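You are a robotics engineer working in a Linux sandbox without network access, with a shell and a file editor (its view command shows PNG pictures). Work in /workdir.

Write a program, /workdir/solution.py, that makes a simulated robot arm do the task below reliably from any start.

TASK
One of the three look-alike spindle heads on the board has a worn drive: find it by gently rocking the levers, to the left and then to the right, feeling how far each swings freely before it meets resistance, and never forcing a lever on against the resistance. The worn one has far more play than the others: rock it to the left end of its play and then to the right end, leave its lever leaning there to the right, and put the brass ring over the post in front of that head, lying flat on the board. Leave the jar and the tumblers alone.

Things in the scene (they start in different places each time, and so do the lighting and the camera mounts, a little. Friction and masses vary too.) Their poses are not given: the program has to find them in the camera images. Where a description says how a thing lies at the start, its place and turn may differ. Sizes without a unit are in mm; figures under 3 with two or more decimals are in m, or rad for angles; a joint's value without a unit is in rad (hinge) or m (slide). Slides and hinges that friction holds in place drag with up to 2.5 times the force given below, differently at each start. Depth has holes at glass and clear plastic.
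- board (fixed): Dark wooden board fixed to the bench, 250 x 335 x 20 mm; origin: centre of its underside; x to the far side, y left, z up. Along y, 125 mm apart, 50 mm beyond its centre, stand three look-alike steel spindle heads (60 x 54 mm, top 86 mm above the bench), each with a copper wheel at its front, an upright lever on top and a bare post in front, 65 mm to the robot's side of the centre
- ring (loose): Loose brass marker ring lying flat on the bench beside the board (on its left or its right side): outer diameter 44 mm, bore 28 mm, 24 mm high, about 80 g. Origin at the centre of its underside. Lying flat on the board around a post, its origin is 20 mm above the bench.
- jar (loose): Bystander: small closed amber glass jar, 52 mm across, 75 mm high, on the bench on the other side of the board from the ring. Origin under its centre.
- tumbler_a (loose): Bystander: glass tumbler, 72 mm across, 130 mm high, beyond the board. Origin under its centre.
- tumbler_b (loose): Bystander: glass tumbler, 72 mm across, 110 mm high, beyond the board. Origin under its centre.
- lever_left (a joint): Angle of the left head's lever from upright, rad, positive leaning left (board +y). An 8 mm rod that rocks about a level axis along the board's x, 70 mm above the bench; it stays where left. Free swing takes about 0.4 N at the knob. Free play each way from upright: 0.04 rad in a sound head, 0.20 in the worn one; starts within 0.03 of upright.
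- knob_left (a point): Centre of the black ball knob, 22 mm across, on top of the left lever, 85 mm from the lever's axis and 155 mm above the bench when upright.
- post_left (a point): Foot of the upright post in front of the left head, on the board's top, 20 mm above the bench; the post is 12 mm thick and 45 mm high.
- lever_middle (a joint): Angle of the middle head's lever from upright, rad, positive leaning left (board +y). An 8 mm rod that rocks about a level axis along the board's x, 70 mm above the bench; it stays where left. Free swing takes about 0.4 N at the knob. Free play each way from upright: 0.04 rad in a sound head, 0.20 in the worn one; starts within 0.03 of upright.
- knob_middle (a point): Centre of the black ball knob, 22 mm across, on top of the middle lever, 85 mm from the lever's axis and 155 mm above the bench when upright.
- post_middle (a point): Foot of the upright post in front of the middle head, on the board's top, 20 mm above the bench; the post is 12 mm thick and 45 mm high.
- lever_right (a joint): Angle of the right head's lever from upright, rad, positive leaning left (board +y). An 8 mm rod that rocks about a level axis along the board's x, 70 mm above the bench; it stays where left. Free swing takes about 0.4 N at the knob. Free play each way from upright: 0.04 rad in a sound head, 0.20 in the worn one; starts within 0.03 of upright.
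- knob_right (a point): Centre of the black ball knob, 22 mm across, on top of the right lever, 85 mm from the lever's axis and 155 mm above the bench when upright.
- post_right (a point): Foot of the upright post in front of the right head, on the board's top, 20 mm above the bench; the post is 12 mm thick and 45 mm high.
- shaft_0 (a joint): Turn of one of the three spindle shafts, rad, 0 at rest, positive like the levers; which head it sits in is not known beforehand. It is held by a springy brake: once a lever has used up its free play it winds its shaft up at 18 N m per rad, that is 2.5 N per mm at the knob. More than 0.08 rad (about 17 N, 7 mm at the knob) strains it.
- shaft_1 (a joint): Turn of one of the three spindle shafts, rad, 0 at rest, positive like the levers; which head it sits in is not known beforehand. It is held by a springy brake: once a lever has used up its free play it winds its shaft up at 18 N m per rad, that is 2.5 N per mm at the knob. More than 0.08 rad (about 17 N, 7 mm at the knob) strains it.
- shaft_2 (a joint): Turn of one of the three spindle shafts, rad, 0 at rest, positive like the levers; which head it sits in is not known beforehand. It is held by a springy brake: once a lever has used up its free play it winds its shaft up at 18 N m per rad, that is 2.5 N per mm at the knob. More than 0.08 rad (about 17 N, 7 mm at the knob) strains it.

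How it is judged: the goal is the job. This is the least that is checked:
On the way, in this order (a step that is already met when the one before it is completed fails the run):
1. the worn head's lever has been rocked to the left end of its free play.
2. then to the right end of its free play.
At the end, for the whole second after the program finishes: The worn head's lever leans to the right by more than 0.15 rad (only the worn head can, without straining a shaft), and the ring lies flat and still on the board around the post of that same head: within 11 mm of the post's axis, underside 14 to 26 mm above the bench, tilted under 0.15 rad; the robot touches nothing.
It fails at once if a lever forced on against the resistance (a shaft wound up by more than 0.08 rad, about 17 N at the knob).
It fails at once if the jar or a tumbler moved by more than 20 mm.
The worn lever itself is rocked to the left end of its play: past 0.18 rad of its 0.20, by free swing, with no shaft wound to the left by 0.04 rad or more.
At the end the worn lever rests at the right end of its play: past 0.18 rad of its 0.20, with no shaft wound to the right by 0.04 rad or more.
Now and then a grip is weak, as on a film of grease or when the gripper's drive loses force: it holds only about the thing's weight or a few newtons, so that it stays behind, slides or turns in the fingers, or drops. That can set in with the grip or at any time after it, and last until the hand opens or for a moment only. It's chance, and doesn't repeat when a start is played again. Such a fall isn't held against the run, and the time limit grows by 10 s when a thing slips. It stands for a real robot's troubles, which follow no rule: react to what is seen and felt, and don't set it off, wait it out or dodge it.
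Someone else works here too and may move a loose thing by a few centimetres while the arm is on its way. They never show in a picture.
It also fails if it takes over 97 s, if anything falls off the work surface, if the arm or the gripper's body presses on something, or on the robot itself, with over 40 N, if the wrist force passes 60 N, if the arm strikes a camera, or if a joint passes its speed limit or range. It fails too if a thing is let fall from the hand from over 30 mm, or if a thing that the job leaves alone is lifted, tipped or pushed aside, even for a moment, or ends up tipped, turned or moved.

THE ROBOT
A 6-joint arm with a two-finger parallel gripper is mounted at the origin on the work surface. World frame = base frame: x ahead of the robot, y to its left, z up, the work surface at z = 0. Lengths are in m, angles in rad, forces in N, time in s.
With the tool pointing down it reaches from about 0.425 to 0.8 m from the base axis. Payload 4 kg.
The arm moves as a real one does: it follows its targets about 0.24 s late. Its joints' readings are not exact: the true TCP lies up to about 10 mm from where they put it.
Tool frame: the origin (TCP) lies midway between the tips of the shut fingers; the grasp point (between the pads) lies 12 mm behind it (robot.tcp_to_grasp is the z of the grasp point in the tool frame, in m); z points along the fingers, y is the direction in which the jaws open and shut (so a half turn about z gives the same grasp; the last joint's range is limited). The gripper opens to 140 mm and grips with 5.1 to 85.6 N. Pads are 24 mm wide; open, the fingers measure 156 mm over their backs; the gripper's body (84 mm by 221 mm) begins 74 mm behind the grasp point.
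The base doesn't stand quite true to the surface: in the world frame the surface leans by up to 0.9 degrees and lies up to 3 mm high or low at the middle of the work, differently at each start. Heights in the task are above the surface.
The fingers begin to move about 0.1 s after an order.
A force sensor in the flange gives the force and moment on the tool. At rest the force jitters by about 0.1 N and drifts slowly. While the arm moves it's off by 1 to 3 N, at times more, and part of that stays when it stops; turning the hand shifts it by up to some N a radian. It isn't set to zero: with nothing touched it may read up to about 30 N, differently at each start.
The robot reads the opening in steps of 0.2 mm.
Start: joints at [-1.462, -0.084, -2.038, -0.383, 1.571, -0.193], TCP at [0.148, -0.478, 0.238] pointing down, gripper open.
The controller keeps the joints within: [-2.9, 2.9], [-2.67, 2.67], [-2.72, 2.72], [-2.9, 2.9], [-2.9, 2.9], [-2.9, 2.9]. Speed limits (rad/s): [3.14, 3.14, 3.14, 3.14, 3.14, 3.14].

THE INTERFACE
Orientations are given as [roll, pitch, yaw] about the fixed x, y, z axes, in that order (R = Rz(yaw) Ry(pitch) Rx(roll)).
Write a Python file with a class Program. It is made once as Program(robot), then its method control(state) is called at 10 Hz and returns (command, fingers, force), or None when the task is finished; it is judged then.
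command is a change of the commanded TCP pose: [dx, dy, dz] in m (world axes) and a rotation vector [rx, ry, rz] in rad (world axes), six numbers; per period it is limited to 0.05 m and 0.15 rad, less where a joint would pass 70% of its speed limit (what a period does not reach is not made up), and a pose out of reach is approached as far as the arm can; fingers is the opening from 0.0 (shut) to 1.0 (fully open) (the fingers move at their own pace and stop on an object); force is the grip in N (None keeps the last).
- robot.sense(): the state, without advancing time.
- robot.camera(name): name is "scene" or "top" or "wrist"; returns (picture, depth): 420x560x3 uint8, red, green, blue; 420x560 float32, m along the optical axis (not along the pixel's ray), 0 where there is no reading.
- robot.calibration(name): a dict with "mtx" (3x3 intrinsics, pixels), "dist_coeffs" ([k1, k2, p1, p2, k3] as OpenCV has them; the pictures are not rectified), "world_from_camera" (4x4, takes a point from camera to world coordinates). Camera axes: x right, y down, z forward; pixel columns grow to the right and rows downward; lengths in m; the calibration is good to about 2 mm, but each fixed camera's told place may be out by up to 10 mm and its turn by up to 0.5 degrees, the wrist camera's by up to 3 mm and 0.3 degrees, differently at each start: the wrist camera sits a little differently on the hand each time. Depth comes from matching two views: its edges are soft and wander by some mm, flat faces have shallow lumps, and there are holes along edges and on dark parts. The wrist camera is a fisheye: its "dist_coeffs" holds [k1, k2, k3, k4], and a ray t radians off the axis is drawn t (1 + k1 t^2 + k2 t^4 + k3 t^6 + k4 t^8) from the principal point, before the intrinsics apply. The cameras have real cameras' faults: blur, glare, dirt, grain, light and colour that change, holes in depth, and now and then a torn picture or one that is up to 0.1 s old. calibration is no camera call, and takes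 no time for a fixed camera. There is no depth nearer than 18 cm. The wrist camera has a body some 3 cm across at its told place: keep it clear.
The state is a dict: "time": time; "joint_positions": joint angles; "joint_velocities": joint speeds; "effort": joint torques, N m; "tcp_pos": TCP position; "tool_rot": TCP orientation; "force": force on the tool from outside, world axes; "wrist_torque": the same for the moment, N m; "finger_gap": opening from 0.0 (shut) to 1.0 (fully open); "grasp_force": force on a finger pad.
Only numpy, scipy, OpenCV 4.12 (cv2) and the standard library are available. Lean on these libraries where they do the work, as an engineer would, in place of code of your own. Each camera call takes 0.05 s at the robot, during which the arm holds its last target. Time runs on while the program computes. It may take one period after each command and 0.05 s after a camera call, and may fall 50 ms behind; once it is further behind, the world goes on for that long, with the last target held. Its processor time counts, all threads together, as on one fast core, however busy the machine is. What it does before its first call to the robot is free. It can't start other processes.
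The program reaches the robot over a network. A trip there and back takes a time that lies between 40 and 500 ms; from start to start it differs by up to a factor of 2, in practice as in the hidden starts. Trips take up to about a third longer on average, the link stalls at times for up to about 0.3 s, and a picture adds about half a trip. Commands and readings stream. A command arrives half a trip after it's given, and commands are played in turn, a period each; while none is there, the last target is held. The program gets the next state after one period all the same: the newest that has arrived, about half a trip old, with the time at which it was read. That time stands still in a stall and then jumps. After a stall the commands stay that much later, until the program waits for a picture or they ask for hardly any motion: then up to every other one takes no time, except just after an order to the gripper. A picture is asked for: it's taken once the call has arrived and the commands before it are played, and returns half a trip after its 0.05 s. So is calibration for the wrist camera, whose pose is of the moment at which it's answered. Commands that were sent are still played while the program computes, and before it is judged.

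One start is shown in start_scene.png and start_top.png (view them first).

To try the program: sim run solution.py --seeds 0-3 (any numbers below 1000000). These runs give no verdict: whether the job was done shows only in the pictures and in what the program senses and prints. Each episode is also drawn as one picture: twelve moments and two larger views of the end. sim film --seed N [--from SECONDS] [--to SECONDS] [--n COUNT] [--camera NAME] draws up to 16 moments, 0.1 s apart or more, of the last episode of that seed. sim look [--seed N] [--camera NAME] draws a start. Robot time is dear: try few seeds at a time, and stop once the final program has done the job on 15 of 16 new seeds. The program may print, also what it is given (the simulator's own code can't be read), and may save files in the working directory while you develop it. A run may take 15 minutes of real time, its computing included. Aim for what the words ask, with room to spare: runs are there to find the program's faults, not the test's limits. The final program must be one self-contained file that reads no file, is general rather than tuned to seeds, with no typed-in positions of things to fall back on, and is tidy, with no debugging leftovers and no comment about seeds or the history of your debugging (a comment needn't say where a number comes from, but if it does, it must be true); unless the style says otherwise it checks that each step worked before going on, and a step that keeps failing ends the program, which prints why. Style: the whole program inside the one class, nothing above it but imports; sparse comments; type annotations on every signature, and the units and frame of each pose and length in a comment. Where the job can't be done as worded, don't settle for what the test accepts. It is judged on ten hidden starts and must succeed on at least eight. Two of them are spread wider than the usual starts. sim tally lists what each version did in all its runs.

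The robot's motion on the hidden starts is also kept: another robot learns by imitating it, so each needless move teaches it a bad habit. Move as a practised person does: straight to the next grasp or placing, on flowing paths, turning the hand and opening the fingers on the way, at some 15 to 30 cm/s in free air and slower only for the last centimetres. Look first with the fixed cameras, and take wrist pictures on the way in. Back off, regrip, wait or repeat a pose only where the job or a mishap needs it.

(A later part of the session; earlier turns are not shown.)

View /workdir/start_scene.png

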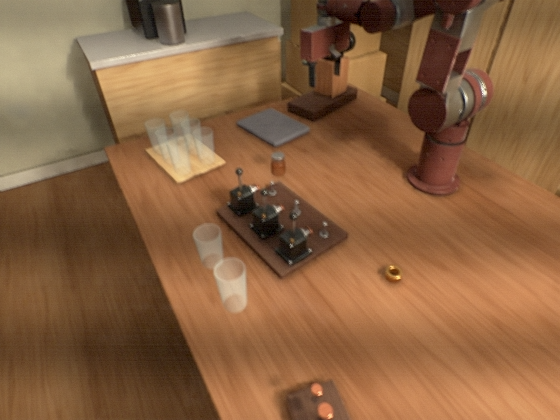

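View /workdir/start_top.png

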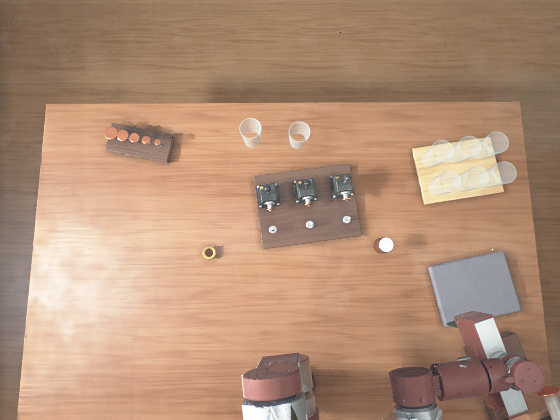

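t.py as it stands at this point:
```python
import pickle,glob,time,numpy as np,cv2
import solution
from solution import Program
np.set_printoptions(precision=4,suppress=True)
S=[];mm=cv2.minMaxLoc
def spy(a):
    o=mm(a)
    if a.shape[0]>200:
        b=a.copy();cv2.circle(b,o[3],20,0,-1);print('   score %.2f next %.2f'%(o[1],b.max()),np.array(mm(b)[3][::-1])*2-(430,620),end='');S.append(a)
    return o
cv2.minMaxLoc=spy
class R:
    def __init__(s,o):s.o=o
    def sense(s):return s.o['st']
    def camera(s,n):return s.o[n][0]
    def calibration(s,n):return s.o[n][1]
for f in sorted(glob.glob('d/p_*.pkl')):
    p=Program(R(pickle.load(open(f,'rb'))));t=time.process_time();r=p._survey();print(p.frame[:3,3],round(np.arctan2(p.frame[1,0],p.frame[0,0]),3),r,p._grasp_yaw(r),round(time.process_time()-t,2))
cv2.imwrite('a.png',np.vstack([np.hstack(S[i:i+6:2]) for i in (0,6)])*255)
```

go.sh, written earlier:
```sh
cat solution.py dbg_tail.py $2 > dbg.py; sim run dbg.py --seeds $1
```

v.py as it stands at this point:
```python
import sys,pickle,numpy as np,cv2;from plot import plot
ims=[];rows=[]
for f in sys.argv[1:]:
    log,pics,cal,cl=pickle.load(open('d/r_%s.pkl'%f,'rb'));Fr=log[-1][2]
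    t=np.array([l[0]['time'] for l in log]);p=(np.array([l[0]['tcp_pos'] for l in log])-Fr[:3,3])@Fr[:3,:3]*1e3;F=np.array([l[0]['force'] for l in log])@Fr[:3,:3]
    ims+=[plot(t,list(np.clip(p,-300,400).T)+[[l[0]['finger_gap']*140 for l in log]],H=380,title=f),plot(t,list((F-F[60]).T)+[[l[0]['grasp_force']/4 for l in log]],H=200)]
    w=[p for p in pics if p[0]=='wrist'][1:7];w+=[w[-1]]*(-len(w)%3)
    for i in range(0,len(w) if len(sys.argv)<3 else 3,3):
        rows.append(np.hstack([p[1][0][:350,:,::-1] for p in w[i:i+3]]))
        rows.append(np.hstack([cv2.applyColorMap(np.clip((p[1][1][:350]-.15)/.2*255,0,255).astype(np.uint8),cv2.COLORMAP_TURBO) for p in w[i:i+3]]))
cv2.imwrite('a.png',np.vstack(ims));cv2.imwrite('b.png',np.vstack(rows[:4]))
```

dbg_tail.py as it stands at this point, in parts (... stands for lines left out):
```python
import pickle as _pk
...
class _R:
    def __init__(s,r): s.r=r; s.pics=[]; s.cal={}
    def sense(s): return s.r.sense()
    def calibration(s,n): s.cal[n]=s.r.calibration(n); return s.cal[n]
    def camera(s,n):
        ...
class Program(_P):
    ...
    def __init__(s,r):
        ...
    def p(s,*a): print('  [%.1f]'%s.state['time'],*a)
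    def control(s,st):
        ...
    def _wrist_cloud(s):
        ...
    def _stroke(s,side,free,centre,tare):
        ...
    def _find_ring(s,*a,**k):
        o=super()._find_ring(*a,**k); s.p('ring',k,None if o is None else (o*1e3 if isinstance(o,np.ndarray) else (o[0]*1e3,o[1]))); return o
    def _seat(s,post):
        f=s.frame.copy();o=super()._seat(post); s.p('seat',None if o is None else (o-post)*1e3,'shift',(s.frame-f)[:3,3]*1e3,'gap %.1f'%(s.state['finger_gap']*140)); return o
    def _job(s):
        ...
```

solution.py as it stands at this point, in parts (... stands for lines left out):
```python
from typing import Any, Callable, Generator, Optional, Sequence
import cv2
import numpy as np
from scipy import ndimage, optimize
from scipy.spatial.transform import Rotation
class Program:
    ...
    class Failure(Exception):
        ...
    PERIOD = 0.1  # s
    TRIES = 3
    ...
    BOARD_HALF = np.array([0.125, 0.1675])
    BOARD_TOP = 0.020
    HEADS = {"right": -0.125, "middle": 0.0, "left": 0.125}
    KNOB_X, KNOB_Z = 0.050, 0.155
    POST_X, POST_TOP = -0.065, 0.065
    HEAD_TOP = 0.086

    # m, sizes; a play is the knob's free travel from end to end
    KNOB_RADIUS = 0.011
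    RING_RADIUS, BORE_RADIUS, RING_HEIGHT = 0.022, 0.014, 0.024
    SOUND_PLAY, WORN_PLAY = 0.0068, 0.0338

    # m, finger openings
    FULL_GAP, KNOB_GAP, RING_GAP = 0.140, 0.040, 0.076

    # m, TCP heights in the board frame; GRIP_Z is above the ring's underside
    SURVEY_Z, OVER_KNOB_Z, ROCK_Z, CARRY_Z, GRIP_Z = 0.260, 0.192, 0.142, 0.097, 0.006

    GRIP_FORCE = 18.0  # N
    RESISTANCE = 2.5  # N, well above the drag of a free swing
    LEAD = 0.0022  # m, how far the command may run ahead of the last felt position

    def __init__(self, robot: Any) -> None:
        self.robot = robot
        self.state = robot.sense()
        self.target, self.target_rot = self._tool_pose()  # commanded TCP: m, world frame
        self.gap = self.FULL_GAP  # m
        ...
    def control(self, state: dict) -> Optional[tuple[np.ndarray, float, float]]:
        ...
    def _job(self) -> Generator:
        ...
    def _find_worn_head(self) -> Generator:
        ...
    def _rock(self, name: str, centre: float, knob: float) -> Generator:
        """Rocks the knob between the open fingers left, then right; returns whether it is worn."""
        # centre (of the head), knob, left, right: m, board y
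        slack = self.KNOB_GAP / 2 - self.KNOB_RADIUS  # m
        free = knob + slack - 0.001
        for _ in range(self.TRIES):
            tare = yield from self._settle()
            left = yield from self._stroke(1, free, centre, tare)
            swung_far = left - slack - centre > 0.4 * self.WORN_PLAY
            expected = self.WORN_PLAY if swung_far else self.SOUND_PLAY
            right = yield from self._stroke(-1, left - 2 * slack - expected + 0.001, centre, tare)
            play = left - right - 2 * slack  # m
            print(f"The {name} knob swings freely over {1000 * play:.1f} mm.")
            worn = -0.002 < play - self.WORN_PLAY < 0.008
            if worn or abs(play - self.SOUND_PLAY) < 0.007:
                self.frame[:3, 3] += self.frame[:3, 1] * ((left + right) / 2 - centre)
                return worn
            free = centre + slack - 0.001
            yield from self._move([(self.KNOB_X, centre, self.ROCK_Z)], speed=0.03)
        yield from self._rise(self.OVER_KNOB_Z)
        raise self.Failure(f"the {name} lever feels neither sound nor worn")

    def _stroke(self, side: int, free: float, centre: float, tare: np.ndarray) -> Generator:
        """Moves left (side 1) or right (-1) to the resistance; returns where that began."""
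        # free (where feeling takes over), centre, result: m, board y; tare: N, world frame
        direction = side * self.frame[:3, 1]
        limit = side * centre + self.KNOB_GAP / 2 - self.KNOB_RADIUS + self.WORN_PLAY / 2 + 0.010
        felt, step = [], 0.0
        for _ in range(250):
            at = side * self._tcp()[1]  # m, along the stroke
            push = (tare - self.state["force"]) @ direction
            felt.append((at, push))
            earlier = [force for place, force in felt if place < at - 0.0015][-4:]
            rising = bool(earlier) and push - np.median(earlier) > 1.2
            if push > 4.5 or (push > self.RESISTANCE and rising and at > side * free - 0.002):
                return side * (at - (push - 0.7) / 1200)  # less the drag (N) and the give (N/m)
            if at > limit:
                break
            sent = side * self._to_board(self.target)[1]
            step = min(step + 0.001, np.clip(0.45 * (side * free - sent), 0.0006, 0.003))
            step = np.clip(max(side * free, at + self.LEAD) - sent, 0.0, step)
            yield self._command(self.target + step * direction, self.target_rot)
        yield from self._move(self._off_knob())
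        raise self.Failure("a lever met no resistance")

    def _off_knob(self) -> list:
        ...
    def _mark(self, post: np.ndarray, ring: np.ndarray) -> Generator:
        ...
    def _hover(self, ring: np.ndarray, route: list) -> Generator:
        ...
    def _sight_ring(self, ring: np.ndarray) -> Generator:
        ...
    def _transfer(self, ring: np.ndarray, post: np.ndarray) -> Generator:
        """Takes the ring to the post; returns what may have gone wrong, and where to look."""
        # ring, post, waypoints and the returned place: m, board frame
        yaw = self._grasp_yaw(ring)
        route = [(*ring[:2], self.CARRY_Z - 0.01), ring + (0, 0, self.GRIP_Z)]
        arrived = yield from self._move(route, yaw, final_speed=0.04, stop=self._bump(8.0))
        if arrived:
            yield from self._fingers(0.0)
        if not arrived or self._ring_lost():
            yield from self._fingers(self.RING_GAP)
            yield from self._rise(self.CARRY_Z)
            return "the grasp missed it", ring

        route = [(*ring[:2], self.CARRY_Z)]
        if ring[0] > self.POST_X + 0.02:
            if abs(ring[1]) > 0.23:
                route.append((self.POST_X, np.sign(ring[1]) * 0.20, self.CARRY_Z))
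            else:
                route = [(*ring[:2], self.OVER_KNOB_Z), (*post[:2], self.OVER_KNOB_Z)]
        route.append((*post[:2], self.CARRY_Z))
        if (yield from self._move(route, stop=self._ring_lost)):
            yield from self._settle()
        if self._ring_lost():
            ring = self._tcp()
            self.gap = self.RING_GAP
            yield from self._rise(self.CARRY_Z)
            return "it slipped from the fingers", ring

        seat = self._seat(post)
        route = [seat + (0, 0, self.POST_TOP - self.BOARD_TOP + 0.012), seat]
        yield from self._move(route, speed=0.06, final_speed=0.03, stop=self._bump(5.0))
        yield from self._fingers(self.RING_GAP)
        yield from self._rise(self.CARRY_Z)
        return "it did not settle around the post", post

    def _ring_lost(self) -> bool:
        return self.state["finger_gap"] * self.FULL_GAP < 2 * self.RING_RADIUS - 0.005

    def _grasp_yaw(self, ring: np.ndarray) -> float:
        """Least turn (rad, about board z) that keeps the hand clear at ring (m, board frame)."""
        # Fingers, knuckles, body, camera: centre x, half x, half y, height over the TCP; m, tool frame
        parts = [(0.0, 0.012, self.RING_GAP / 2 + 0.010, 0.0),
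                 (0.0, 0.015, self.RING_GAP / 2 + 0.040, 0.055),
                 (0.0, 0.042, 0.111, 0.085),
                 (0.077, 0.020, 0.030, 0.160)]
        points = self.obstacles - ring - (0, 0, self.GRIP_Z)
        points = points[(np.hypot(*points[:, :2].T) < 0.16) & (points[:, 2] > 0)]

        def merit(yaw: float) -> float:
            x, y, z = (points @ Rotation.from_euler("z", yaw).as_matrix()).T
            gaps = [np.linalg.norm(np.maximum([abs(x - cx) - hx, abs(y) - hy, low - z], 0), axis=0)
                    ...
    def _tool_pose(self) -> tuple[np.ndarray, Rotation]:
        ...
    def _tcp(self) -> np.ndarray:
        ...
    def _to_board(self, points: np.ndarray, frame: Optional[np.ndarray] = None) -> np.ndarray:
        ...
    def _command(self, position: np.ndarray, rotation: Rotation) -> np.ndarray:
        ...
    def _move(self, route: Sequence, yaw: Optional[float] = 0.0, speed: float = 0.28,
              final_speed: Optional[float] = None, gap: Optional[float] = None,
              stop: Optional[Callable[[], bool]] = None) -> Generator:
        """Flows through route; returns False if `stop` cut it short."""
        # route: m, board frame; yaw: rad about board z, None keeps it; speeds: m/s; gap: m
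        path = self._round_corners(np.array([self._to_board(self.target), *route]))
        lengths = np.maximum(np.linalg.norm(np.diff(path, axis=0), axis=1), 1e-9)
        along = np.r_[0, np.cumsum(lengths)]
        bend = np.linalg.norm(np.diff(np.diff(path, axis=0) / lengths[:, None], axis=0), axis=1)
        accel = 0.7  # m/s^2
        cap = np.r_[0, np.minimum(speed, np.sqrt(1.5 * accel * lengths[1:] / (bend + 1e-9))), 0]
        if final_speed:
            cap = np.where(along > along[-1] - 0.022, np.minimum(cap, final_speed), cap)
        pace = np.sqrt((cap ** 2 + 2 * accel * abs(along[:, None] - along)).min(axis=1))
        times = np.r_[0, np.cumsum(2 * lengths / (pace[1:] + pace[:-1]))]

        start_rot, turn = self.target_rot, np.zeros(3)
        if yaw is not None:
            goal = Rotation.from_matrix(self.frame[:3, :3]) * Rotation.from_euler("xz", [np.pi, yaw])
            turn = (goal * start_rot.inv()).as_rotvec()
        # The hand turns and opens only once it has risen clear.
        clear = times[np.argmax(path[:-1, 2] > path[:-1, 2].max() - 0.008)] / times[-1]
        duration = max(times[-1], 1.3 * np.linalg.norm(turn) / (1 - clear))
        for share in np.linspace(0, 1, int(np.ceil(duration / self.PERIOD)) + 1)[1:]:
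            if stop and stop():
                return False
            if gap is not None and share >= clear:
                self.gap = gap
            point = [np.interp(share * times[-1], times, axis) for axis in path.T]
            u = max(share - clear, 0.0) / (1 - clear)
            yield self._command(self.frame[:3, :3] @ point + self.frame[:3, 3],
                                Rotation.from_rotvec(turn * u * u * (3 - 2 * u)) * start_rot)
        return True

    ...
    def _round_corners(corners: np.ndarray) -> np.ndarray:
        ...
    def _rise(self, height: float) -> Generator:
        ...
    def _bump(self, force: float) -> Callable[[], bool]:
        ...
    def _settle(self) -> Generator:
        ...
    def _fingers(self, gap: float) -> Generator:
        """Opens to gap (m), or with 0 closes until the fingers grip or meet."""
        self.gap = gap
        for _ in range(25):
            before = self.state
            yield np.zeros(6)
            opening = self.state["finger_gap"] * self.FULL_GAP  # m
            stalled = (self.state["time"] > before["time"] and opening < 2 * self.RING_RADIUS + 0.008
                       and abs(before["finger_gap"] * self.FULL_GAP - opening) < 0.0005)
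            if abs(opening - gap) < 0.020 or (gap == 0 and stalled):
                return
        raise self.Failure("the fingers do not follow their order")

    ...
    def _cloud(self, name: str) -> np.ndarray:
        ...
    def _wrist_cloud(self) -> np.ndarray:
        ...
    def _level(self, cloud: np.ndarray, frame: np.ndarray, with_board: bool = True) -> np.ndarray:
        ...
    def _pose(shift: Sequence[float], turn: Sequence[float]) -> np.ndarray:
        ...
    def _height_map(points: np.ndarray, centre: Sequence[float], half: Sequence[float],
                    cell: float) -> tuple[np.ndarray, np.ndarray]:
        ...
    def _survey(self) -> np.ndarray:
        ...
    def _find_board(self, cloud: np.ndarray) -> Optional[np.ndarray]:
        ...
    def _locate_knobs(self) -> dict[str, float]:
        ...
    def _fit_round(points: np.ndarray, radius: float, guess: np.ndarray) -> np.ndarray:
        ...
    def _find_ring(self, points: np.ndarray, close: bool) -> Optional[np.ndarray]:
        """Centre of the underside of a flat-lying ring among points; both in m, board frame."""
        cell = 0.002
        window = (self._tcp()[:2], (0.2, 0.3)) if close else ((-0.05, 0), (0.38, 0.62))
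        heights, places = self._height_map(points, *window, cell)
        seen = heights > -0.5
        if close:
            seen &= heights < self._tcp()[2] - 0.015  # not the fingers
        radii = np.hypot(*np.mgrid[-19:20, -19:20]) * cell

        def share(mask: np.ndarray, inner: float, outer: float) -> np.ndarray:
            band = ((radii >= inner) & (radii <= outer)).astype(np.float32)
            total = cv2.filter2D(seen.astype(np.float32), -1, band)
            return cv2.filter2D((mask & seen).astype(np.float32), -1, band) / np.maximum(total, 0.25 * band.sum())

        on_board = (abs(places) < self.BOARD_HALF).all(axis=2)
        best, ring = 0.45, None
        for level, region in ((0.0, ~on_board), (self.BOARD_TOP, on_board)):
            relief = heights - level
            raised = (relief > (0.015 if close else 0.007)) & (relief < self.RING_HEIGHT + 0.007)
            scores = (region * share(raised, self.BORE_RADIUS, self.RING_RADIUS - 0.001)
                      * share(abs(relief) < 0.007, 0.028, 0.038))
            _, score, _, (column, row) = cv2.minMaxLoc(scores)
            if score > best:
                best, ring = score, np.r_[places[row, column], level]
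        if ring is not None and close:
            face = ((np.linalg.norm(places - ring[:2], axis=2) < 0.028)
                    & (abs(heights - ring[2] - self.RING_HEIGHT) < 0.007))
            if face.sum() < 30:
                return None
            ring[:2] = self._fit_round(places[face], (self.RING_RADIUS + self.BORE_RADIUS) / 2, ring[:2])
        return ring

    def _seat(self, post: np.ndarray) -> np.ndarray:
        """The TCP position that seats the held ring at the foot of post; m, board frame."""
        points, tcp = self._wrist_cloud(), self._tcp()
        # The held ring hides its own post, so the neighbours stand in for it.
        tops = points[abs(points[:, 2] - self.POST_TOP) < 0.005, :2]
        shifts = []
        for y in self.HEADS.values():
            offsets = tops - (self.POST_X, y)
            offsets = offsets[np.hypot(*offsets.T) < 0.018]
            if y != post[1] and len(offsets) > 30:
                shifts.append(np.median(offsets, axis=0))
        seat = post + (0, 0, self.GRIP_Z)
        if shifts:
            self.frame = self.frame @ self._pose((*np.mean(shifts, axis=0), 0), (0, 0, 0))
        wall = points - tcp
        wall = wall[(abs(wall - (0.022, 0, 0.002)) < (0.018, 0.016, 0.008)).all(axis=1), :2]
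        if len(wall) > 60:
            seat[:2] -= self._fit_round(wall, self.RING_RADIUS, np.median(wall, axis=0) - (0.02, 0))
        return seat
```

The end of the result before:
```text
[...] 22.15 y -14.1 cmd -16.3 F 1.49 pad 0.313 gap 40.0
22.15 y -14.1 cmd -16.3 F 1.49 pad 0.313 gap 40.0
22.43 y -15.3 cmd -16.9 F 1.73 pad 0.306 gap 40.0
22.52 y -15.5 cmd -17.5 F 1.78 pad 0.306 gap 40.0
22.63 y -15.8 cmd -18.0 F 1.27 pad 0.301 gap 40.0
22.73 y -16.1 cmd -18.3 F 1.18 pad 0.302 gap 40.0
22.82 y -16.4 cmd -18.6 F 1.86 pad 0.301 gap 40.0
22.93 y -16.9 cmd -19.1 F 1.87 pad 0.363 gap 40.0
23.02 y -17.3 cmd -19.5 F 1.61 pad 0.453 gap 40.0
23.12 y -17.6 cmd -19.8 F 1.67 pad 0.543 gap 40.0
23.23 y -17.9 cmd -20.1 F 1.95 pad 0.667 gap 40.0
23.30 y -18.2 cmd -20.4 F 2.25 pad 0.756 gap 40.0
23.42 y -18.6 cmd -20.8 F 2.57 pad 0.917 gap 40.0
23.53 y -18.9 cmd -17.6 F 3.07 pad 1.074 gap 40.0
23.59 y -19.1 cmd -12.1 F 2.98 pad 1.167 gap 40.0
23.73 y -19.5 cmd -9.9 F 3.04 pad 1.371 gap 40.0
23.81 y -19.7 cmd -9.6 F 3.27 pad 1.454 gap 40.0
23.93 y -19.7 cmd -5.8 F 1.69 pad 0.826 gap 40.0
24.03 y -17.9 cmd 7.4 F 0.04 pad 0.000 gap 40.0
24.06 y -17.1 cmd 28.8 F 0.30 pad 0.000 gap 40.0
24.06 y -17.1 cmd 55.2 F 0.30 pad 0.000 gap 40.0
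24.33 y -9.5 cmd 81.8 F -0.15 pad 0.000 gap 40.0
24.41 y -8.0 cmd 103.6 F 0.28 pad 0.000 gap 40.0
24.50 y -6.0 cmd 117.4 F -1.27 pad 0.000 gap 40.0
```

```bash
cd /workdir; cat > ed.py <<'E'
def edit(pairs,f='solution.py'):
    s=open(f).read()
    for a,b in pairs:
        assert s.count(a)==1,(s.count(a),a)
        s=s.replace(a,b)
    open(f,'w').write(s)
E
python3 - <<'E'
from ed import edit
edit([
("RESISTANCE = 2.5 ","RESISTANCE = 1.9 "),("LEAD = 0.0022","LEAD = 0.0032"),
("expected + 0.001, centre","expected - 0.001, centre"),
("        felt, step = [], 0.0\n","        step = 0.0  # m\n"),
("""            push = (tare - self.state["force"]) @ direction
            felt.append((at, push))
            earlier = [force for place, force in felt if place < at - 0.0015][-4:]
            rising = bool(earlier) and push - np.median(earlier) > 1.2
            if push > 4.5 or (push > self.RESISTANCE and rising and at > side * free - 0.002):
                return side * (at - (push - 0.7) / 1200)  # less the drag (N) and the give (N/m)
""","""            push = 2 * self.state["grasp_force"]  # a push on one pad alone reads as half
            wrist = (tare - self.state["force"]) @ direction
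            if max(push, wrist - 1.0) > 4.0 or (push > self.RESISTANCE and at > side * free - 0.004):
                return side * (at - (push - 0.7) / 1000)  # less the drag (N), over the stiffness (N/m)
"""),
("0.0006, 0.003))","0.0007, 0.003))"),
("""        clear = times[np.argmax(path[:-1, 2] > path[:-1, 2].max() - 0.008)] / times[-1]
""","""        risen = (path[:-1, 2] > path[:-1, 2].max() - 0.008) | (np.hypot(*(path[:-1] - path[0])[:, :2].T) > 0.02)
        clear = times[np.argmax(risen)] / times[-1]
"""),
("""        self.gap = gap
        for _ in range(25):""","""        yield from np.zeros((2, 6))  # the arm lags more than the fingers
        self.gap = gap
        for _ in range(25):"""),
("""            scores = (region * share(raised, self.BORE_RADIUS, self.RING_RADIUS - 0.001)
                      * share(abs(relief) < 0.007, 0.028, 0.038))
""","""            # The corner of a flat thing carries on in some direction; the ring does not.
            carries_on = cv2.dilate(share(raised & region, 0.0, 0.010), np.uint8(abs(radii - 0.037) < 0.001))
            scores = (region * share(raised, self.BORE_RADIUS, self.RING_RADIUS - 0.001)
                      * share(abs(relief) < 0.007, 0.028, 0.038) * (1 - 0.5 * carries_on ** 2))
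"""),
("best, ring = 0.45, None","best, ring = 0.42, None"),
("""        tops = points[abs(points[:, 2] - self.POST_TOP) < 0.005, :2]
        shifts = []
        for y in self.HEADS.values():
            offsets = tops - (self.POST_X, y)
            offsets = offsets[np.hypot(*offsets.T) < 0.018]
            if y != post[1] and len(offsets) > 30:
                shifts.append(np.median(offsets, axis=0))
""","""        shanks = points[abs(points[:, 2] - 0.050) < 0.008, :2]
        shifts = []
        for y in self.HEADS.values():
            side = shanks - (self.POST_X, y)
            side = side[np.hypot(*side.T) < 0.015]
            if 0 < abs(y - post[1]) < 0.2 and len(side) > 60:
                behind = np.median(side, axis=0) + (-0.003, 0.004 * np.sign(y - post[1]))
                shifts.append(self._fit_round(side, self.POST_RADIUS, behind))
"""),
("    KNOB_RADIUS = 0.011\n","    KNOB_RADIUS, POST_RADIUS = 0.011, 0.006\n"),
])
E
OMP_NUM_THREADS=1 python3 t.py 2>/dev/null; bash go.sh 3-10 | grep -v -e drawn -e printed
```

```text
   score 0.95 next 0.50 [126 148]   score 0.31 next 0.25 [ -56 -118][0.535  0.08   0.0141] -0.25 [-0.166  0.216  0.   ] 0.0 0.2
   score 0.87 next 0.37 [126 138]   score 0.28 next 0.26 [-50 134][ 0.5899 -0.015   0.0067] 0.4 [0.08  0.382 0.   ] 0.0 0.19
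   score 0.81 next 0.55 [ 260 -500]   score 0.31 next 0.29 [-48 126][0.57   0.05   0.0026] -0.1 [-0.046 -0.268  0.   ] 0.17453292519943298 0.2
   score 0.95 next 0.39 [106 168]   score 0.30 next 0.28 [-54 122][ 0.6249  0.055  -0.0018] 0.175 [-0.062  0.3    0.   ] 0.0 0.2
   score 0.83 next 0.39 [108 170]   score 0.40 next 0.31 [ -58 -118][ 0.615  -0.065   0.0003] -0.25 [-0.264  0.44   0.   ] 0.0 0.2
   score 0.85 next 0.39 [ 126 -148]   score 0.31 next 0.24 [-78 118][ 0.635   0.025  -0.0012] -0.075 [-0.092 -0.388  0.   ] 0.0 0.2
   score 0.88 next 0.41 [108 170]   score 0.32 next 0.24 [-68 -14][0.585 0.02  0.004] 0.075 [-0.088 -0.456  0.   ] 0.0 0.2
   score 0.79 next 0.37 [ 126 -160]   score 0.31 next 0.30 [-58 138][ 0.625  -0.11   -0.0076] -0.0 [-0.068  0.332  0.   ] 0.0 0.2
seed 3: ran (47.19 s, 0.4 s of it while the program computed)
  peaks (forces smoothed over 0.04 s; joint_speed as a share of its limit): {'wrist_N': 6.28, 'joint_speed': 0.26}; upsets: ['ring was moved 25 mm at 31.3 s']
      [0.2] ring {'close': False} [ 80. 382.   0.]
    The right knob swings freely over 9.0 mm.
    The middle knob swings freely over -24.9 mm.
    The middle knob swings freely over 35.7 mm.
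      [33.3] ring {'close': True} [ 71.  402.2   0. ]
      [39.1] seat [ 0.9 -0.1  6. ] shift [ 0.5 -0.1  1.9] gap 43.4
      [43.2] ring {'close': True} [-64.2  -1.2  20. ]
    Done: the middle head is worn, and the ring lies around its post.
      [43.2] board [594.9  -4.8] ends/peakN [(14.2, 3.6), (-12.7, 4.0), (27.2, 4.7), (34.1, 1.4), (27.3, 5.3), (-26.5, 2.5)]
      [45.7] levers [-0.051, -0.218, -0.011]
    d/r_49947.pkl
seed 4: ran (32.48 s, 0.4 s of it while the program computed)
  peaks (forces smoothed over 0.04 s; joint_speed as a share of its limit): {'wrist_N': 5.4, 'joint_speed': 0.26}
      [0.2] ring {'close': False} [-68. 332.   0.]
    The right knob swings freely over 35.6 mm.
      [18.2] ring {'close': True} [-70.5 333.4   0. ]
      [24.1] seat [ 0.7 -0.1  6. ] shift [0.1 0.2 0.2] gap 43.2
      [28.2] ring {'close': True} [ -64.2 -126.    20. ]
    Done: the right head is worn, and the ring lies around its post.
      [28.2] board [ 634.5 -109.6] ends/peakN [(26.5, 3.7), (-27.1, 3.7)]
      [31.1] levers [-0.219, 0.032, -0.011]
    d/r_98849.pkl
seed 5: ran (49.95 s, 0.41 s of it while the program computed)
  peaks (forces smoothed over 0.04 s; joint_speed as a share of its limit): {'wrist_N': 5.04, 'joint_speed': 0.23}
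      [0.4] ring {'close': False} [ -92. -388.    0.]
    The right knob swings freely over 9.3 mm.
    The middle knob swings freely over 8.7 mm.
    The left knob swings freely over 35.9 mm.
      [35.4] ring {'close': True} [ -94. -395.    0.]
      [41.6] seat [1.2 0.2 6. ] shift [-0.6 -0.2  3. ] gap 43.7
      [45.7] ring {'close': True} [-63.5 124.7  20. ]
    Done: the left head is worn, and the ring lies around its post.
      [45.7] board [644.3  27.7] ends/peakN [(15.3, 3.8), (-12.0, 3.5), (14.0, 4.0), (-12.7, 3.3), (27.7, 3.9), (-26.1, 3.7)]
      [48.5] levers [-0.055, -0.051, -0.23]
    d/r_97831.pkl
seed 6: ran (37.54 s, 0.35 s of it while the program computed)
  peaks (forces smoothed over 0.04 s; joint_speed as a share of its limit): {'wrist_N': 6.25, 'joint_speed': 0.24}
      [0.2] ring {'close': False} [ -88. -456.    0.]
    The right knob swings freely over -24.4 mm.
    The right knob swings freely over 36.3 mm.
      [24.4] ring {'close': True} [-102.6 -455.9    0. ]
      [29.7] seat [0.1 1.  6. ] shift [-0.5 -1.   3. ] gap 42.7
      [33.6] ring {'close': True} [ -64.2 -124.6   20. ]
    Done: the right head is worn, and the ring lies around its post.
      [33.6] board [587.7  23.5] ends/peakN [(27.0, 4.5), (33.4, 0.9), (27.0, 4.8), (-27.3, 2.7)]
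      [36.2] levers [-0.207, 0.018, 0.002]
    d/r_21691.pkl
seed 7: ran (39.35 s, 0.35 s of it while the program computed)
  peaks (forces smoothed over 0.04 s; joint_speed as a share of its limit): {'wrist_N': 5.13, 'joint_speed': 0.25}
      [0.2] ring {'close': False} [-264.  440.    0.]
    The right knob swings freely over 8.7 mm.
    The middle knob swings freely over 35.8 mm.
      [25.4] ring {'close': True} [-252.2  449.1    0. ]
      [31.4] seat [ 0.3 -0.9  6. ] shift [1.7 1.3 2.7] gap 43.2
      [35.5] ring {'close': True} [-64.   -0.9  20. ]
    Done: the middle head is worn, and the ring lies around its post.
      [35.5] board [619.4 -64.9] ends/peakN [(12.8, 4.2), (-13.8, 3.6), (27.7, 3.7), (-26.0, 3.4)]
      [38.0] levers [-0.064, -0.225, 0.012]
    d/r_92638.pkl
seed 8: ran (30.24 s, 0.41 s of it while the program computed)
  peaks (forces smoothed over 0.04 s; joint_speed as a share of its limit): {'wrist_N': 5.26, 'joint_speed': 0.26}; upsets: ['ring was moved 16 mm at 15.8 s']
      [0.2] ring {'close': False} [ -74. -254.    0.]
    The right knob swings freely over 36.2 mm.
      [17.3] ring {'close': True} [ -61.8 -244.1    0. ]
      [21.9] seat [ 0.8 -1.4  6. ] shift [-0.6  1.2  1.5] gap 42.9
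      [26.0] ring {'close': True} [ -63.9 -124.9   20. ]
    Done: the right head is worn, and the ring lies around its post.
      [26.0] board [583.3  47.6] ends/peakN [(27.7, 3.7), (-26.5, 3.9)]
      [28.8] levers [-0.218, -0.004, -0.032]
    d/r_64836.pkl
seed 9: ran (41.63 s, 0.39 s of it while the program computed)
  peaks (forces smoothed over 0.04 s; joint_speed as a share of its limit): {'wrist_N': 5.12, 'joint_speed': 0.24}; upsets: ['ring was moved 22 mm at 23.5 s']
      [0.2] ring {'close': False} [-142.  234.    0.]
    The right knob swings freely over 8.9 mm.
    The middle knob swings freely over 36.0 mm.
      [25.0] ring {'close': True} [-152.7  226.3    0. ]
      [28.9] ring {'close': True} [-152.3  223.5    0. ]
    The ring is not in place: it slipped from the fingers.
      [33.7] seat [1.9 1.  6. ] shift [ 0.4 -0.6 -0.5] gap 42.5
      [37.8] ring {'close': True} [-63.2  -0.6  20. ]
    Done: the middle head is worn, and the ring lies around its post.
      [37.8] board [637.7 -60.6] ends/peakN [(16.7, 3.3), (-10.2, 3.2), (27.8, 3.3), (-26.3, 4.3)]
      [40.3] levers [-0.065, -0.224, -0.024]
    d/r_07629.pkl
seed 10: ran (35.4 s, 0.38 s of it while the program computed)
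  peaks (forces smoothed over 0.04 s; joint_speed as a share of its limit): {'wrist_N': 5.22, 'joint_speed': 0.25}
      [0.2] ring {'close': False} [ -20. -296.    0.]
    The right knob swings freely over 36.6 mm.
      [17.9] ring {'close': True} [ -22.7 -290.3    0. ]
      [22.0] ring {'close': True} [ -23.3 -287.9    0. ]
    The ring is not in place: it slipped from the fingers.
      [26.8] seat [ 1.5 -1.9  6. ] shift [0.8 2.7 1.1] gap 42.5
      [31.2] ring {'close': True} [ -64.  -124.8   20. ]
    Done: the right head is worn, and the ring lies around its post.
      [31.2] board [565.9 -36.1] ends/peakN [(26.4, 4.1), (-28.2, 3.7)]
      [34.0] levers [-0.213, -0.015, -0.016]
    d/r_63137.pkl
8 run
```

```bash
cd /workdir; python3 - <<'E'
from ed import edit
edit([("""            push = 2 * self.state["grasp_force"]  # a push on one pad alone reads as half
""","""            # A push on one pad alone reads as half; short of the centre it is the other pad's.
            push = 2 * self.state["grasp_force"] if at > side * centre else 0.0
"""),("LEAD = 0.0032","LEAD = 0.003")])
import pickle,numpy as np
for n,a,b in(('07629',26,29),('63137',19,22)):
  log=pickle.load(open('d/r_%s.pkl'%n,'rb'))[0];Fr=log[-1][2]
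  for l in log:
    s=l[0]
    if a<s['time']<b: print('%.2f'%s['time'],((s['tcp_pos']-Fr[:3,3])@Fr[:3,:3]*1e3).round(),((l[1]-Fr[:3,3])@Fr[:3,:3]*1e3).round(),'Fz %.2f pad %.3f gap %.1f'%(s['force'][2],s['grasp_force'],s['finger_gap']*140))
E
```

```bash
cd /workdir; cp $(ls -t pics/film_*_9.png | head -1) c.png
```

View /workdir/c.png

```text
26.06 [-153.  227.   31.] [-153.  227.   10.] Fz -3.74 pad 0.000 gap 76.1
26.07 [-153.  227.   30.] [-153.  227.    7.] Fz -4.01 pad 0.000 gap 76.1
26.26 [-153.  227.   21.] [-153.  227.    7.] Fz -4.06 pad 0.000 gap 76.1
26.33 [-153.  227.   18.] [-153.  227.    7.] Fz -3.83 pad 0.000 gap 76.1
26.46 [-153.  227.   15.] [-153.  227.    7.] Fz -3.34 pad 0.000 gap 76.1
26.54 [-154.  227.   12.] [-153.  227.    7.] Fz -3.55 pad 0.000 gap 76.1
26.66 [-154.  227.    9.] [-153.  227.    7.] Fz -4.13 pad 0.000 gap 76.1
26.75 [-154.  227.    8.] [-153.  227.    7.] Fz -4.24 pad 0.000 gap 68.5
26.84 [-154.  227.    8.] [-153.  227.    7.] Fz -3.58 pad 0.000 gap 50.2
26.94 [-153.  227.    8.] [-153.  227.    7.] Fz -2.48 pad 18.000 gap 43.5
27.06 [-153.  227.    8.] [-153.  227.   11.] Fz -3.01 pad 17.476 gap 43.4
27.15 [-154.  227.    7.] [-153.  227.   20.] Fz -3.34 pad 2.970 gap 42.7
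27.23 [-154.  227.    7.] [-153.  227.   36.] Fz -3.25 pad 2.808 gap 42.7
27.33 [-154.  227.    7.] [-153.  226.   57.] Fz -3.73 pad 2.804 gap 42.7
27.45 [-154.  227.   10.] [-153.  226.   75.] Fz -5.47 pad 2.804 gap 42.7
27.55 [-154.  227.   17.] [-152.  224.   86.] Fz -5.65 pad 2.803 gap 42.5
27.63 [-154.  227.   28.] [-152.  224.   89.] Fz -4.60 pad 0.000 gap 25.9
27.75 [-153.  227.   46.] [-152.  224.   96.] Fz -4.40 pad 0.000 gap 2.2
27.84 [-153.  227.   61.] [-152.  224.   98.] Fz -3.86 pad 0.000 gap 0.5
27.93 [-152.  226.   73.] [-152.  224.   98.] Fz -3.77 pad 0.000 gap 4.1
28.06 [-153.  225.   84.] [-152.  224.   98.] Fz -4.65 pad 0.000 gap 30.0
28.13 [-153.  225.   89.] [-152.  224.   98.] Fz -3.80 pad 0.000 gap 46.4
28.23 [-153.  225.   93.] [-152.  224.   98.] Fz -4.15 pad 0.000 gap 68.1
28.36 [-153.  224.   96.] [-152.  224.   98.] Fz -3.96 pad 0.000 gap 75.4
28.46 [-153.  224.   97.] [-152.  224.   98.] Fz -3.70 pad 0.000 gap 75.9
28.56 [-153.  224.   97.] [-152.  224.   98.] Fz -4.25 pad 0.000 gap 75.9
28.63 [-153.  224.   98.] [-153.  224.   94.] Fz -4.23 pad 0.000 gap 76.1
19.06 [ -23. -293.   29.] [ -23. -293.    6.] Fz 5.23 pad 0.000 gap 76.1
19.18 [ -23. -293.   23.] [ -23. -293.    6.] Fz 4.54 pad 0.000 gap 76.1
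19.28 [ -23. -293.   18.] [ -23. -293.    6.] Fz 5.61 pad 0.000 gap 76.1
19.37 [ -24. -293.   15.] [ -23. -293.    6.] Fz 4.62 pad 0.000 gap 76.1
19.49 [ -24. -293.   10.] [ -23. -293.    6.] Fz 5.42 pad 0.000 gap 76.1
19.59 [ -24. -293.    8.] [ -23. -293.    6.] Fz 4.86 pad 0.000 gap 76.1
19.65 [ -24. -293.    7.] [ -23. -293.    6.] Fz 4.98 pad 0.000 gap 76.1
19.73 [ -23. -293.    7.] [ -23. -293.    6.] Fz 4.87 pad 0.000 gap 72.4
19.89 [ -23. -293.    6.] [ -23. -293.    6.] Fz 5.52 pad 18.036 gap 43.9
19.97 [ -23. -293.    6.] [ -23. -293.    9.] Fz 5.61 pad 18.001 gap 43.9
20.06 [ -23. -293.    6.] [ -23. -293.   19.] Fz 6.54 pad 18.000 gap 43.9
20.19 [ -23. -293.    6.] [ -23. -293.   36.] Fz 5.29 pad 2.772 gap 44.6
20.27 [ -23. -293.    6.] [ -23. -293.   58.] Fz 5.26 pad 2.681 gap 44.6
20.37 [ -24. -293.    6.] [ -23. -293.   75.] Fz 4.48 pad 2.675 gap 44.6
20.48 [ -24. -293.    9.] [ -25. -289.   87.] Fz 4.45 pad 3.245 gap 42.9
20.57 [ -24. -293.   17.] [ -30. -277.   94.] Fz 4.29 pad 2.661 gap 42.7
20.66 [ -24. -293.   29.] [ -30. -277.   95.] Fz 3.22 pad 0.000 gap 31.9
20.77 [ -23. -293.   48.] [ -30. -277.   97.] Fz 3.48 pad 0.000 gap 3.0
20.88 [ -23. -293.   65.] [ -30. -277.   97.] Fz 4.98 pad 0.000 gap 0.5
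20.93 [ -23. -291.   73.] [ -30. -277.   97.] Fz 5.18 pad 0.000 gap 0.5
21.09 [ -27. -283.   89.] [ -30. -277.   97.] Fz 6.04 pad 0.000 gap 12.5
21.16 [ -28. -281.   92.] [ -30. -277.   97.] Fz 4.88 pad 0.000 gap 26.3
21.27 [ -29. -279.   94.] [ -30. -277.   97.] Fz 5.08 pad 0.000 gap 52.0
21.39 [ -30. -278.   95.] [ -30. -277.   97.] Fz 4.51 pad 0.000 gap 72.7
21.49 [ -30. -278.   96.] [ -30. -277.   97.] Fz 4.33 pad 0.000 gap 75.6
21.59 [ -30. -278.   96.] [ -29. -280.   94.] Fz 4.47 pad 0.000 gap 75.9
```

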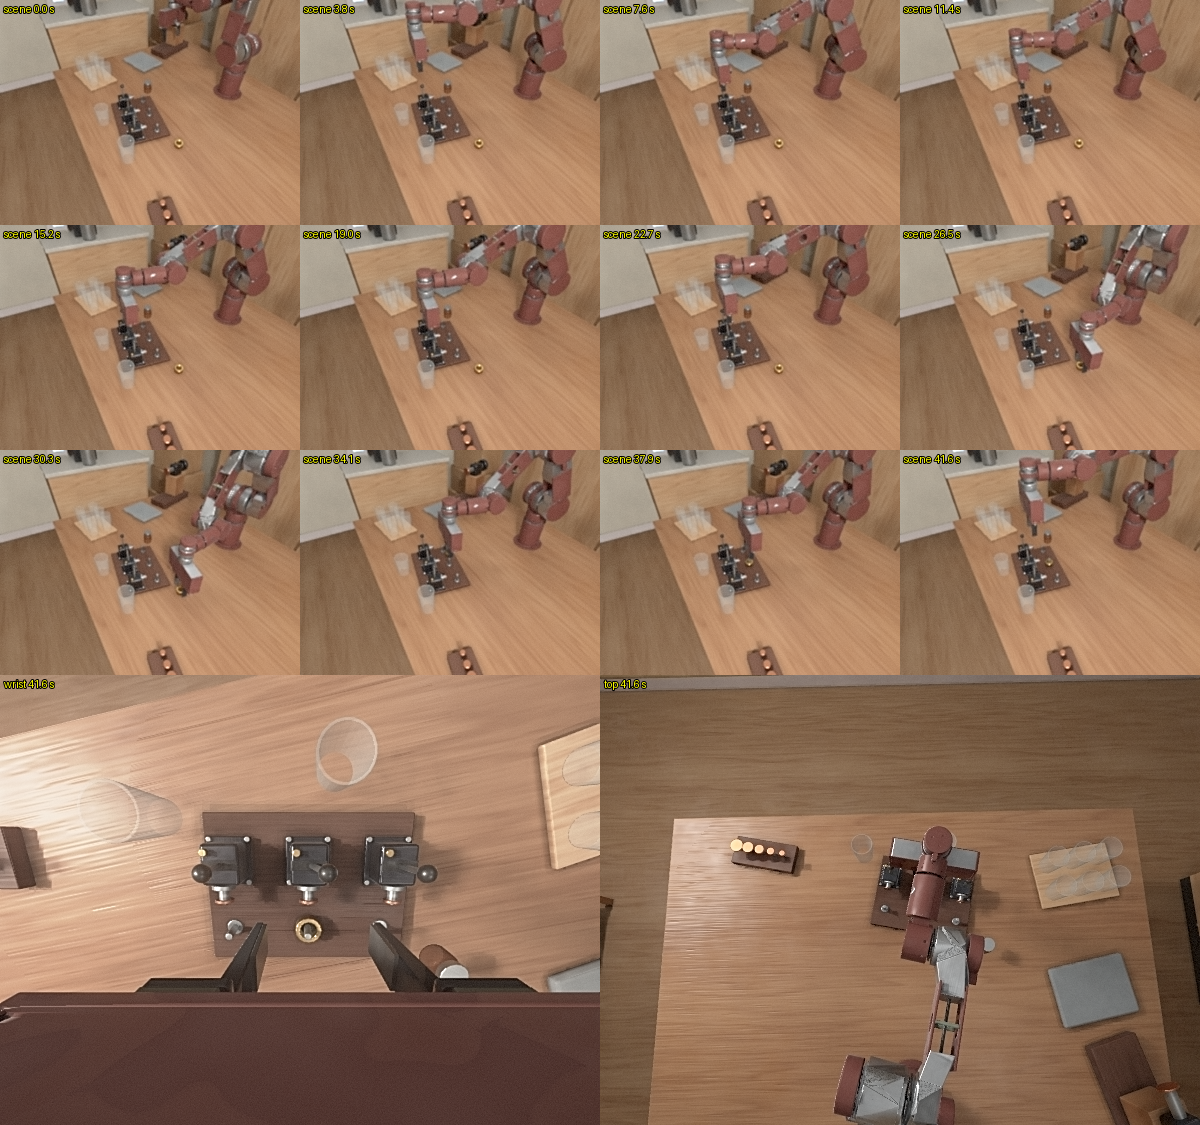

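```bash
cd /workdir; python3 - <<'E'
from ed import edit
s=open('solution.py').read()
i=s.index("    def _seat(")
s=s[:i]+'''    def _align_with_posts(self, points: np.ndarray, post: np.ndarray) -> None:
        """Shifts the frame onto the neighbours of post, which the held ring hides; m, board frame."""
        shanks = points[abs(points[:, 2] - 0.050) < 0.008, :2]
        shifts = []
        for y in self.HEADS.values():
            side = shanks - (self.POST_X, y)
            side = side[np.hypot(*side.T) < 0.015]
            if 0 < abs(y - post[1]) < 0.2 and len(side) > 60:
                behind = np.median(side, axis=0) + (-0.003, 0.004 * np.sign(y - post[1]))
                shifts.append(self._fit_round(side, self.POST_RADIUS, behind))
        if shifts:
            self.frame = self.frame @ self._pose((*np.mean(shifts, axis=0), 0), (0, 0, 0))

    def _held_ring(self, points: np.ndarray) -> tuple[np.ndarray, float]:
        """The held ring's centre from the TCP (m, board axes) and its turn in the fingers (rad)."""
        near = points - self._tcp()  # points: m, board frame
        near = near[(abs(near) < (0.040, 0.016, 0.026)).all(axis=1)][::3]
        as_grasped = np.array([0, 0, self.RING_HEIGHT / 2 - self.GRIP_Z])
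        if len(near) < 40:
            return as_grasped, 0.0

        def distances(pose: np.ndarray) -> np.ndarray:
            x, y, z = ((near - pose[:3]) @ Rotation.from_euler("y", pose[3]).as_matrix()).T
            radius = np.hypot(x, y)
            return np.max([radius - self.RING_RADIUS, self.BORE_RADIUS - radius,
                           abs(z) - self.RING_HEIGHT / 2], axis=0)

        fits = [optimize.least_squares(distances, np.r_[as_grasped - (0, 0, sag), tilt], loss="soft_l1",
                                       f_scale=0.001, x_scale=(1, 1, 1, 50), max_nfev=15)
                for sag in (0.0, 0.010) for tilt in (-0.7, 0.0, 0.7)]
        best = min(fits, key=lambda fit: fit.cost).x
        return best[:3], abs(best[3])
'''
open('solution.py','w').write(s)
a=s.index("        if (yield from self._move(route, stop=self._ring_lost)):");b=s.index("    def _ring_lost")
edit([(s[a:b],'''        if (yield from self._move(route, stop=self._ring_lost)):
            yield from self._settle()
        if self._ring_lost():
            ring = self._tcp() * (1, 1, 0)
            self.gap = self.RING_GAP
            yield from self._rise(self.CARRY_Z)
            return "it slipped from the fingers", ring
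        return (yield from self._place(post))

    def _place(self, post: np.ndarray) -> Generator:
        """Lowers the ring over the post, or beside it for a new grip; returns as _transfer does."""
        # post, spot: m, board frame
        points = self._wrist_cloud()
        held, tilt = self._held_ring(points)
        self._align_with_posts(points, post)
        depth = self.RING_HEIGHT / 2 * abs(np.cos(tilt)) + self.RING_RADIUS * abs(np.sin(tilt))  # m
        reach = (0, 0, depth) - held  # m, board axes: from under the ring to the TCP
        spot, trouble, seated = post, "it did not settle around the post", False
        if tilt < 0.35:
            route = [(*(post + reach)[:2], self.CARRY_Z - 0.010), post + reach]
            seated = yield from self._move(route, speed=0.06, final_speed=0.03, stop=self._bump(6.0))
            seated = seated or self._tcp()[2] < route[-1][2] + 0.012
        if not seated:
            spot, trouble = post + (0, np.copysign(0.0625, -post[1]), 0), "it sat askew in the fingers"
            route = [(*post[:2], self.CARRY_Z), (*(spot + reach)[:2], self.CARRY_Z), spot + reach]
            yield from self._move(route, final_speed=0.03)
        yield from self._fingers(self.RING_GAP)
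        yield from self._rise(self.CARRY_Z)
        return trouble, spot

''')])
edit([("""    def _seat(s,post):
        f=s.frame.copy();o=super()._seat(post); s.p('seat',None if o is None else (o-post)*1e3,'shift',(s.frame-f)[:3,3]*1e3,'gap %.1f'%(s.state['finger_gap']*140)); return o
""","""    def _held_ring(s,p):
        o=super()._held_ring(p); s.p('held',o[0]*1e3,'tilt %.2f'%o[1]); return o
""")],'dbg_tail.py')
import pickle,glob,numpy as np,time
from solution import Program as P
p=P.__new__(P)
for f in glob.glob('d/r_*'):
    pts,tcp=pickle.load(open(f,'rb'))[3][-3];p._tcp=lambda:tcp;t=time.time();o=p._held_ring(pts);print((o[0]*1e3).round(1),round(o[1],2),round(time.time()-t,2))
E
cat > inj.py <<'E'

_D=Program
class Program(_D):
    CHECK=False
    def _find_worn_head(s):
        s.rng=np.random.default_rng(int(abs(s.state['force'][0])*1e6)); s.n=0; s.when=s.rng.integers(7,19); s.ends=[]
        s.gap=s.KNOB_GAP
        yield from s._move([(.05,-.125,.26)]); yield from s._settle(); s._locate_knobs()
        return list(s.HEADS)[s.rng.integers(3)]
    def control(s,st):
        o=super().control(st)
        if o is not None and (s.n or st['grasp_force']>10):
            s.n+=1
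            if s.when<=s.n<s.when+2: s.p('inject',s._tcp()*1e3); o=(o[0],.048/.14,o[2])
        return o
E
bash go.sh 20-27 inj.py | grep -v -e drawn -e printed
```

```text
[-1.1  2.2  3.9] 0.04 0.03
[-0.2 -0.2  4.5] 0.03 0.03
[ 0.2 -0.6  5. ] 0.01 0.03
[0.1 1.6 4.6] 0.03 0.03
[-0.2  0.9  4.3] 0.05 0.03
[-0.6 -0.5  4.2] 0.05 0.03
[-0.5 -0.4  5.1] 0.02 0.03
[-1.4 -1.3  3.7] 0.01 0.03
[ 0.2 -1.   4.7] 0.06 0.03
[ 0.3 -1.   3.7] 0.02 0.03
[0.1 0.5 4.3] 0.06 0.03
seed 20: ran (24.47 s, 0.63 s of it while the program computed)
  peaks (forces smoothed over 0.04 s; joint_speed as a share of its limit): {'wrist_N': 4.16, 'joint_speed': 0.26}; upsets: ['ring was moved 26 mm at 1.8 s']
      [0.2] ring {'close': False} [-184. -230.    0.]
      [7.4] ring {'close': True} [-195.8 -212.1    0. ]
      [10.3] inject [-195.9 -212.1   56.7]
      [10.4] inject [-194.8 -211.6   67.6]
      [12.1] ring {'close': True} None
      [12.4] ring {'close': False} [-190. -196.    0.]
      [14.6] ring {'close': True} [-185.4 -200.8    0. ]
    The ring is not in place: it slipped from the fingers.
      [19.1] held [-0.1 -0.1  3.6] tilt 0.04
      [23.1] ring {'close': True} [ -64.  -124.8   20. ]
    Done: the right head is worn, and the ring lies around its post.
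      [23.1] board [527.   27.6] ends/peakN []
    d/r_75980.pkl
seed 21: ran (26.29 s, 0.48 s of it while the program computed)
  peaks (forces smoothed over 0.04 s; joint_speed as a share of its limit): {'wrist_N': 2.09, 'joint_speed': 0.2}
      [0.2] ring {'close': False} [-176.  468.    0.]
      [8.4] ring {'close': True} [-175.7  476.2    0. ]
      [11.8] inject [-168.7  457.    90.8]
      [11.9] inject [-162.9  437.8   94.6]
      [14.0] ring {'close': True} [-136.4  283.9    0. ]
      [16.1] ring {'close': True} [-138.4  285.2    0. ]
    The ring is not in place: it slipped from the fingers.
      [20.7] held [-0.4 -0.3  4.6] tilt 0.02
      [24.8] ring {'close': True} [-63.8 124.1  20. ]
    Done: the left head is worn, and the ring lies around its post.
      [24.8] board [ 603.8 -108.3] ends/peakN []
    d/r_60533.pkl
seed 22: ran (12.92 s, 0.36 s of it while the program computed)
  peaks (forces smoothed over 0.04 s; joint_speed as a share of its limit): {'wrist_N': 3.3, 'joint_speed': 0.2}
      [0.2] ring {'close': False} [ -52. -246.    0.]
      [6.9] ring {'close': True} [ -58.5 -246.4    0. ]
      [10.4] inject [ -64.  -140.4   96.8]
      [10.5] inject [ -64.6 -132.8   96.7]
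      [11.5] ring {'close': True} [ -69.7 -120.1   20. ]
    Done: the right head is worn, and the ring lies around its post.
      [11.5] board [576.4 -26.7] ends/peakN []
    d/r_38189.pkl
seed 23: ran (26.73 s, 0.49 s of it while the program computed)
  peaks (forces smoothed over 0.04 s; joint_speed as a share of its limit): {'wrist_N': 3.05, 'joint_speed': 0.26}; upsets: ['ring was moved 27 mm at 6.8 s']
      [0.2] ring {'close': False} [-194.  406.    0.]
      [8.8] ring {'close': True} [-171.7  420.7    0. ]
      [12.0] inject [-169.5  416.9   78.3]
      [12.1] inject [-165.9  407.9   87.4]
      [14.1] ring {'close': True} [-147.   326.5    0. ]
      [16.3] ring {'close': True} [-147.7  329.8    0. ]
    The ring is not in place: it slipped from the fingers.
      [21.2] held [-0.1 -0.6  5.2] tilt 0.01
      [25.3] ring {'close': True} [-64.7 124.4  20. ]
    Done: the left head is worn, and the ring lies around its post.
      [25.3] board [642.2  68. ] ends/peakN []
    d/r_88625.pkl
seed 24: ran (24.84 s, 0.71 s of it while the program computed)
  peaks (forces smoothed over 0.04 s; joint_speed as a share of its limit): {'wrist_N': 4.72, 'joint_speed': 0.36}; upsets: ['ring was moved 35 mm at 1.9 s']
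      [0.1] ring {'close': False} [-230. -118.    0.]
      [7.2] ring {'close': True} [-263.7 -129.8    0. ]
      [10.8] inject [-177.9  -19.7   96.1]
      [10.9] inject [-158.2    5.5   96.2]
      [12.6] ring {'close': True} None
      [12.9] ring {'close': False} [-190.   96.    0.]
      [14.9] ring {'close': True} [-186.    90.2    0. ]
    The ring is not in place: it slipped from the fingers.
      [19.4] held [-1.   2.1  4. ] tilt 0.02
      [23.4] ring {'close': True} [-63.9 125.2  20. ]
    Done: the left head is worn, and the ring lies around its post.
      [23.4] board [594.9 -63.7] ends/peakN []
    d/r_31979.pkl
seed 25: ran (23.41 s, 0.42 s of it while the program computed)
  peaks (forces smoothed over 0.04 s; joint_speed as a share of its limit): {'wrist_N': 5.1, 'joint_speed': 0.3}
      [0.2] ring {'close': False} [-202. -192.    0.]
      [7.6] ring {'close': True} [-201.6 -187.8    0. ]
      [10.9] inject [-187.2 -181.2   85.8]
      [11.0] inject [-173.  -174.6   90.8]
      [12.8] ring {'close': True} [ -92.6 -105.4   20. ]
    The ring is not in place: it slipped from the fingers.
      [17.7] held [-0.5  1.9  4.4] tilt 0.05
      [21.9] ring {'close': True} [ -63.9 -125.3   20. ]
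    Done: the right head is worn, and the ring lies around its post.
      [21.9] board [598.8 -48. ] ends/peakN []
    d/r_27316.pkl
seed 26: ran (26.13 s, 0.48 s of it while the program computed)
  peaks (forces smoothed over 0.04 s; joint_speed as a share of its limit): {'wrist_N': 2.84, 'joint_speed': 0.22}
      [0.2] ring {'close': False} [-132.  398.    0.]
      [7.9] ring {'close': True} [-128.4  398.3    0. ]
      [10.8] inject [-128.4  398.1   62.5]
      [10.8] inject [-127.8  394.3   76.1]
      [12.6] ring {'close': True} [-124.4  370.8    0. ]
      [14.8] ring {'close': True} [-124.6  374.8    0. ]
    The ring is not in place: it slipped from the fingers.
      [20.8] held [-0.7  0.6  3.7] tilt 0.05
      [24.7] ring {'close': True} [ -64.7 -125.3   20. ]
    Done: the right head is worn, and the ring lies around its post.
      [24.7] board [599.8 -85.3] ends/peakN []
    d/r_43973.pkl
seed 27: ran (30.83 s, 1.17 s of it while the program computed)
  peaks (forces smoothed over 0.04 s; joint_speed as a share of its limit): {'wrist_N': 3.95, 'joint_speed': 0.35}; upsets: ['ring was moved 32 mm at 1.9 s']
      [0.2] ring {'close': False} [-180. -264.    0.]
      [7.8] ring {'close': True} [-209.4 -241.1    0. ]
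      [11.5] inject [-179.  -189.6   94. ]
      [11.6] inject [-167.1 -170.1   95.4]
      [13.6] ring {'close': True} [-105.9  167.5    0. ]
      [16.0] ring {'close': True} None
      [16.4] ring {'close': False} [-164. -102.    0.]
      [19.1] ring {'close': True} [-103.8  164.6    0. ]
      [21.9] ring {'close': True} None
      [22.2] ring {'close': False} [-164. -102.    0.]
      [24.9] ring {'close': True} None
      [25.2] ring {'close': False} None
      [27.6] ring {'close': True} None
      [27.9] ring {'close': False} None
    Stopped: the ring is nowhere to be seen lying flat
    d/r_78795.pkl
8 run
```

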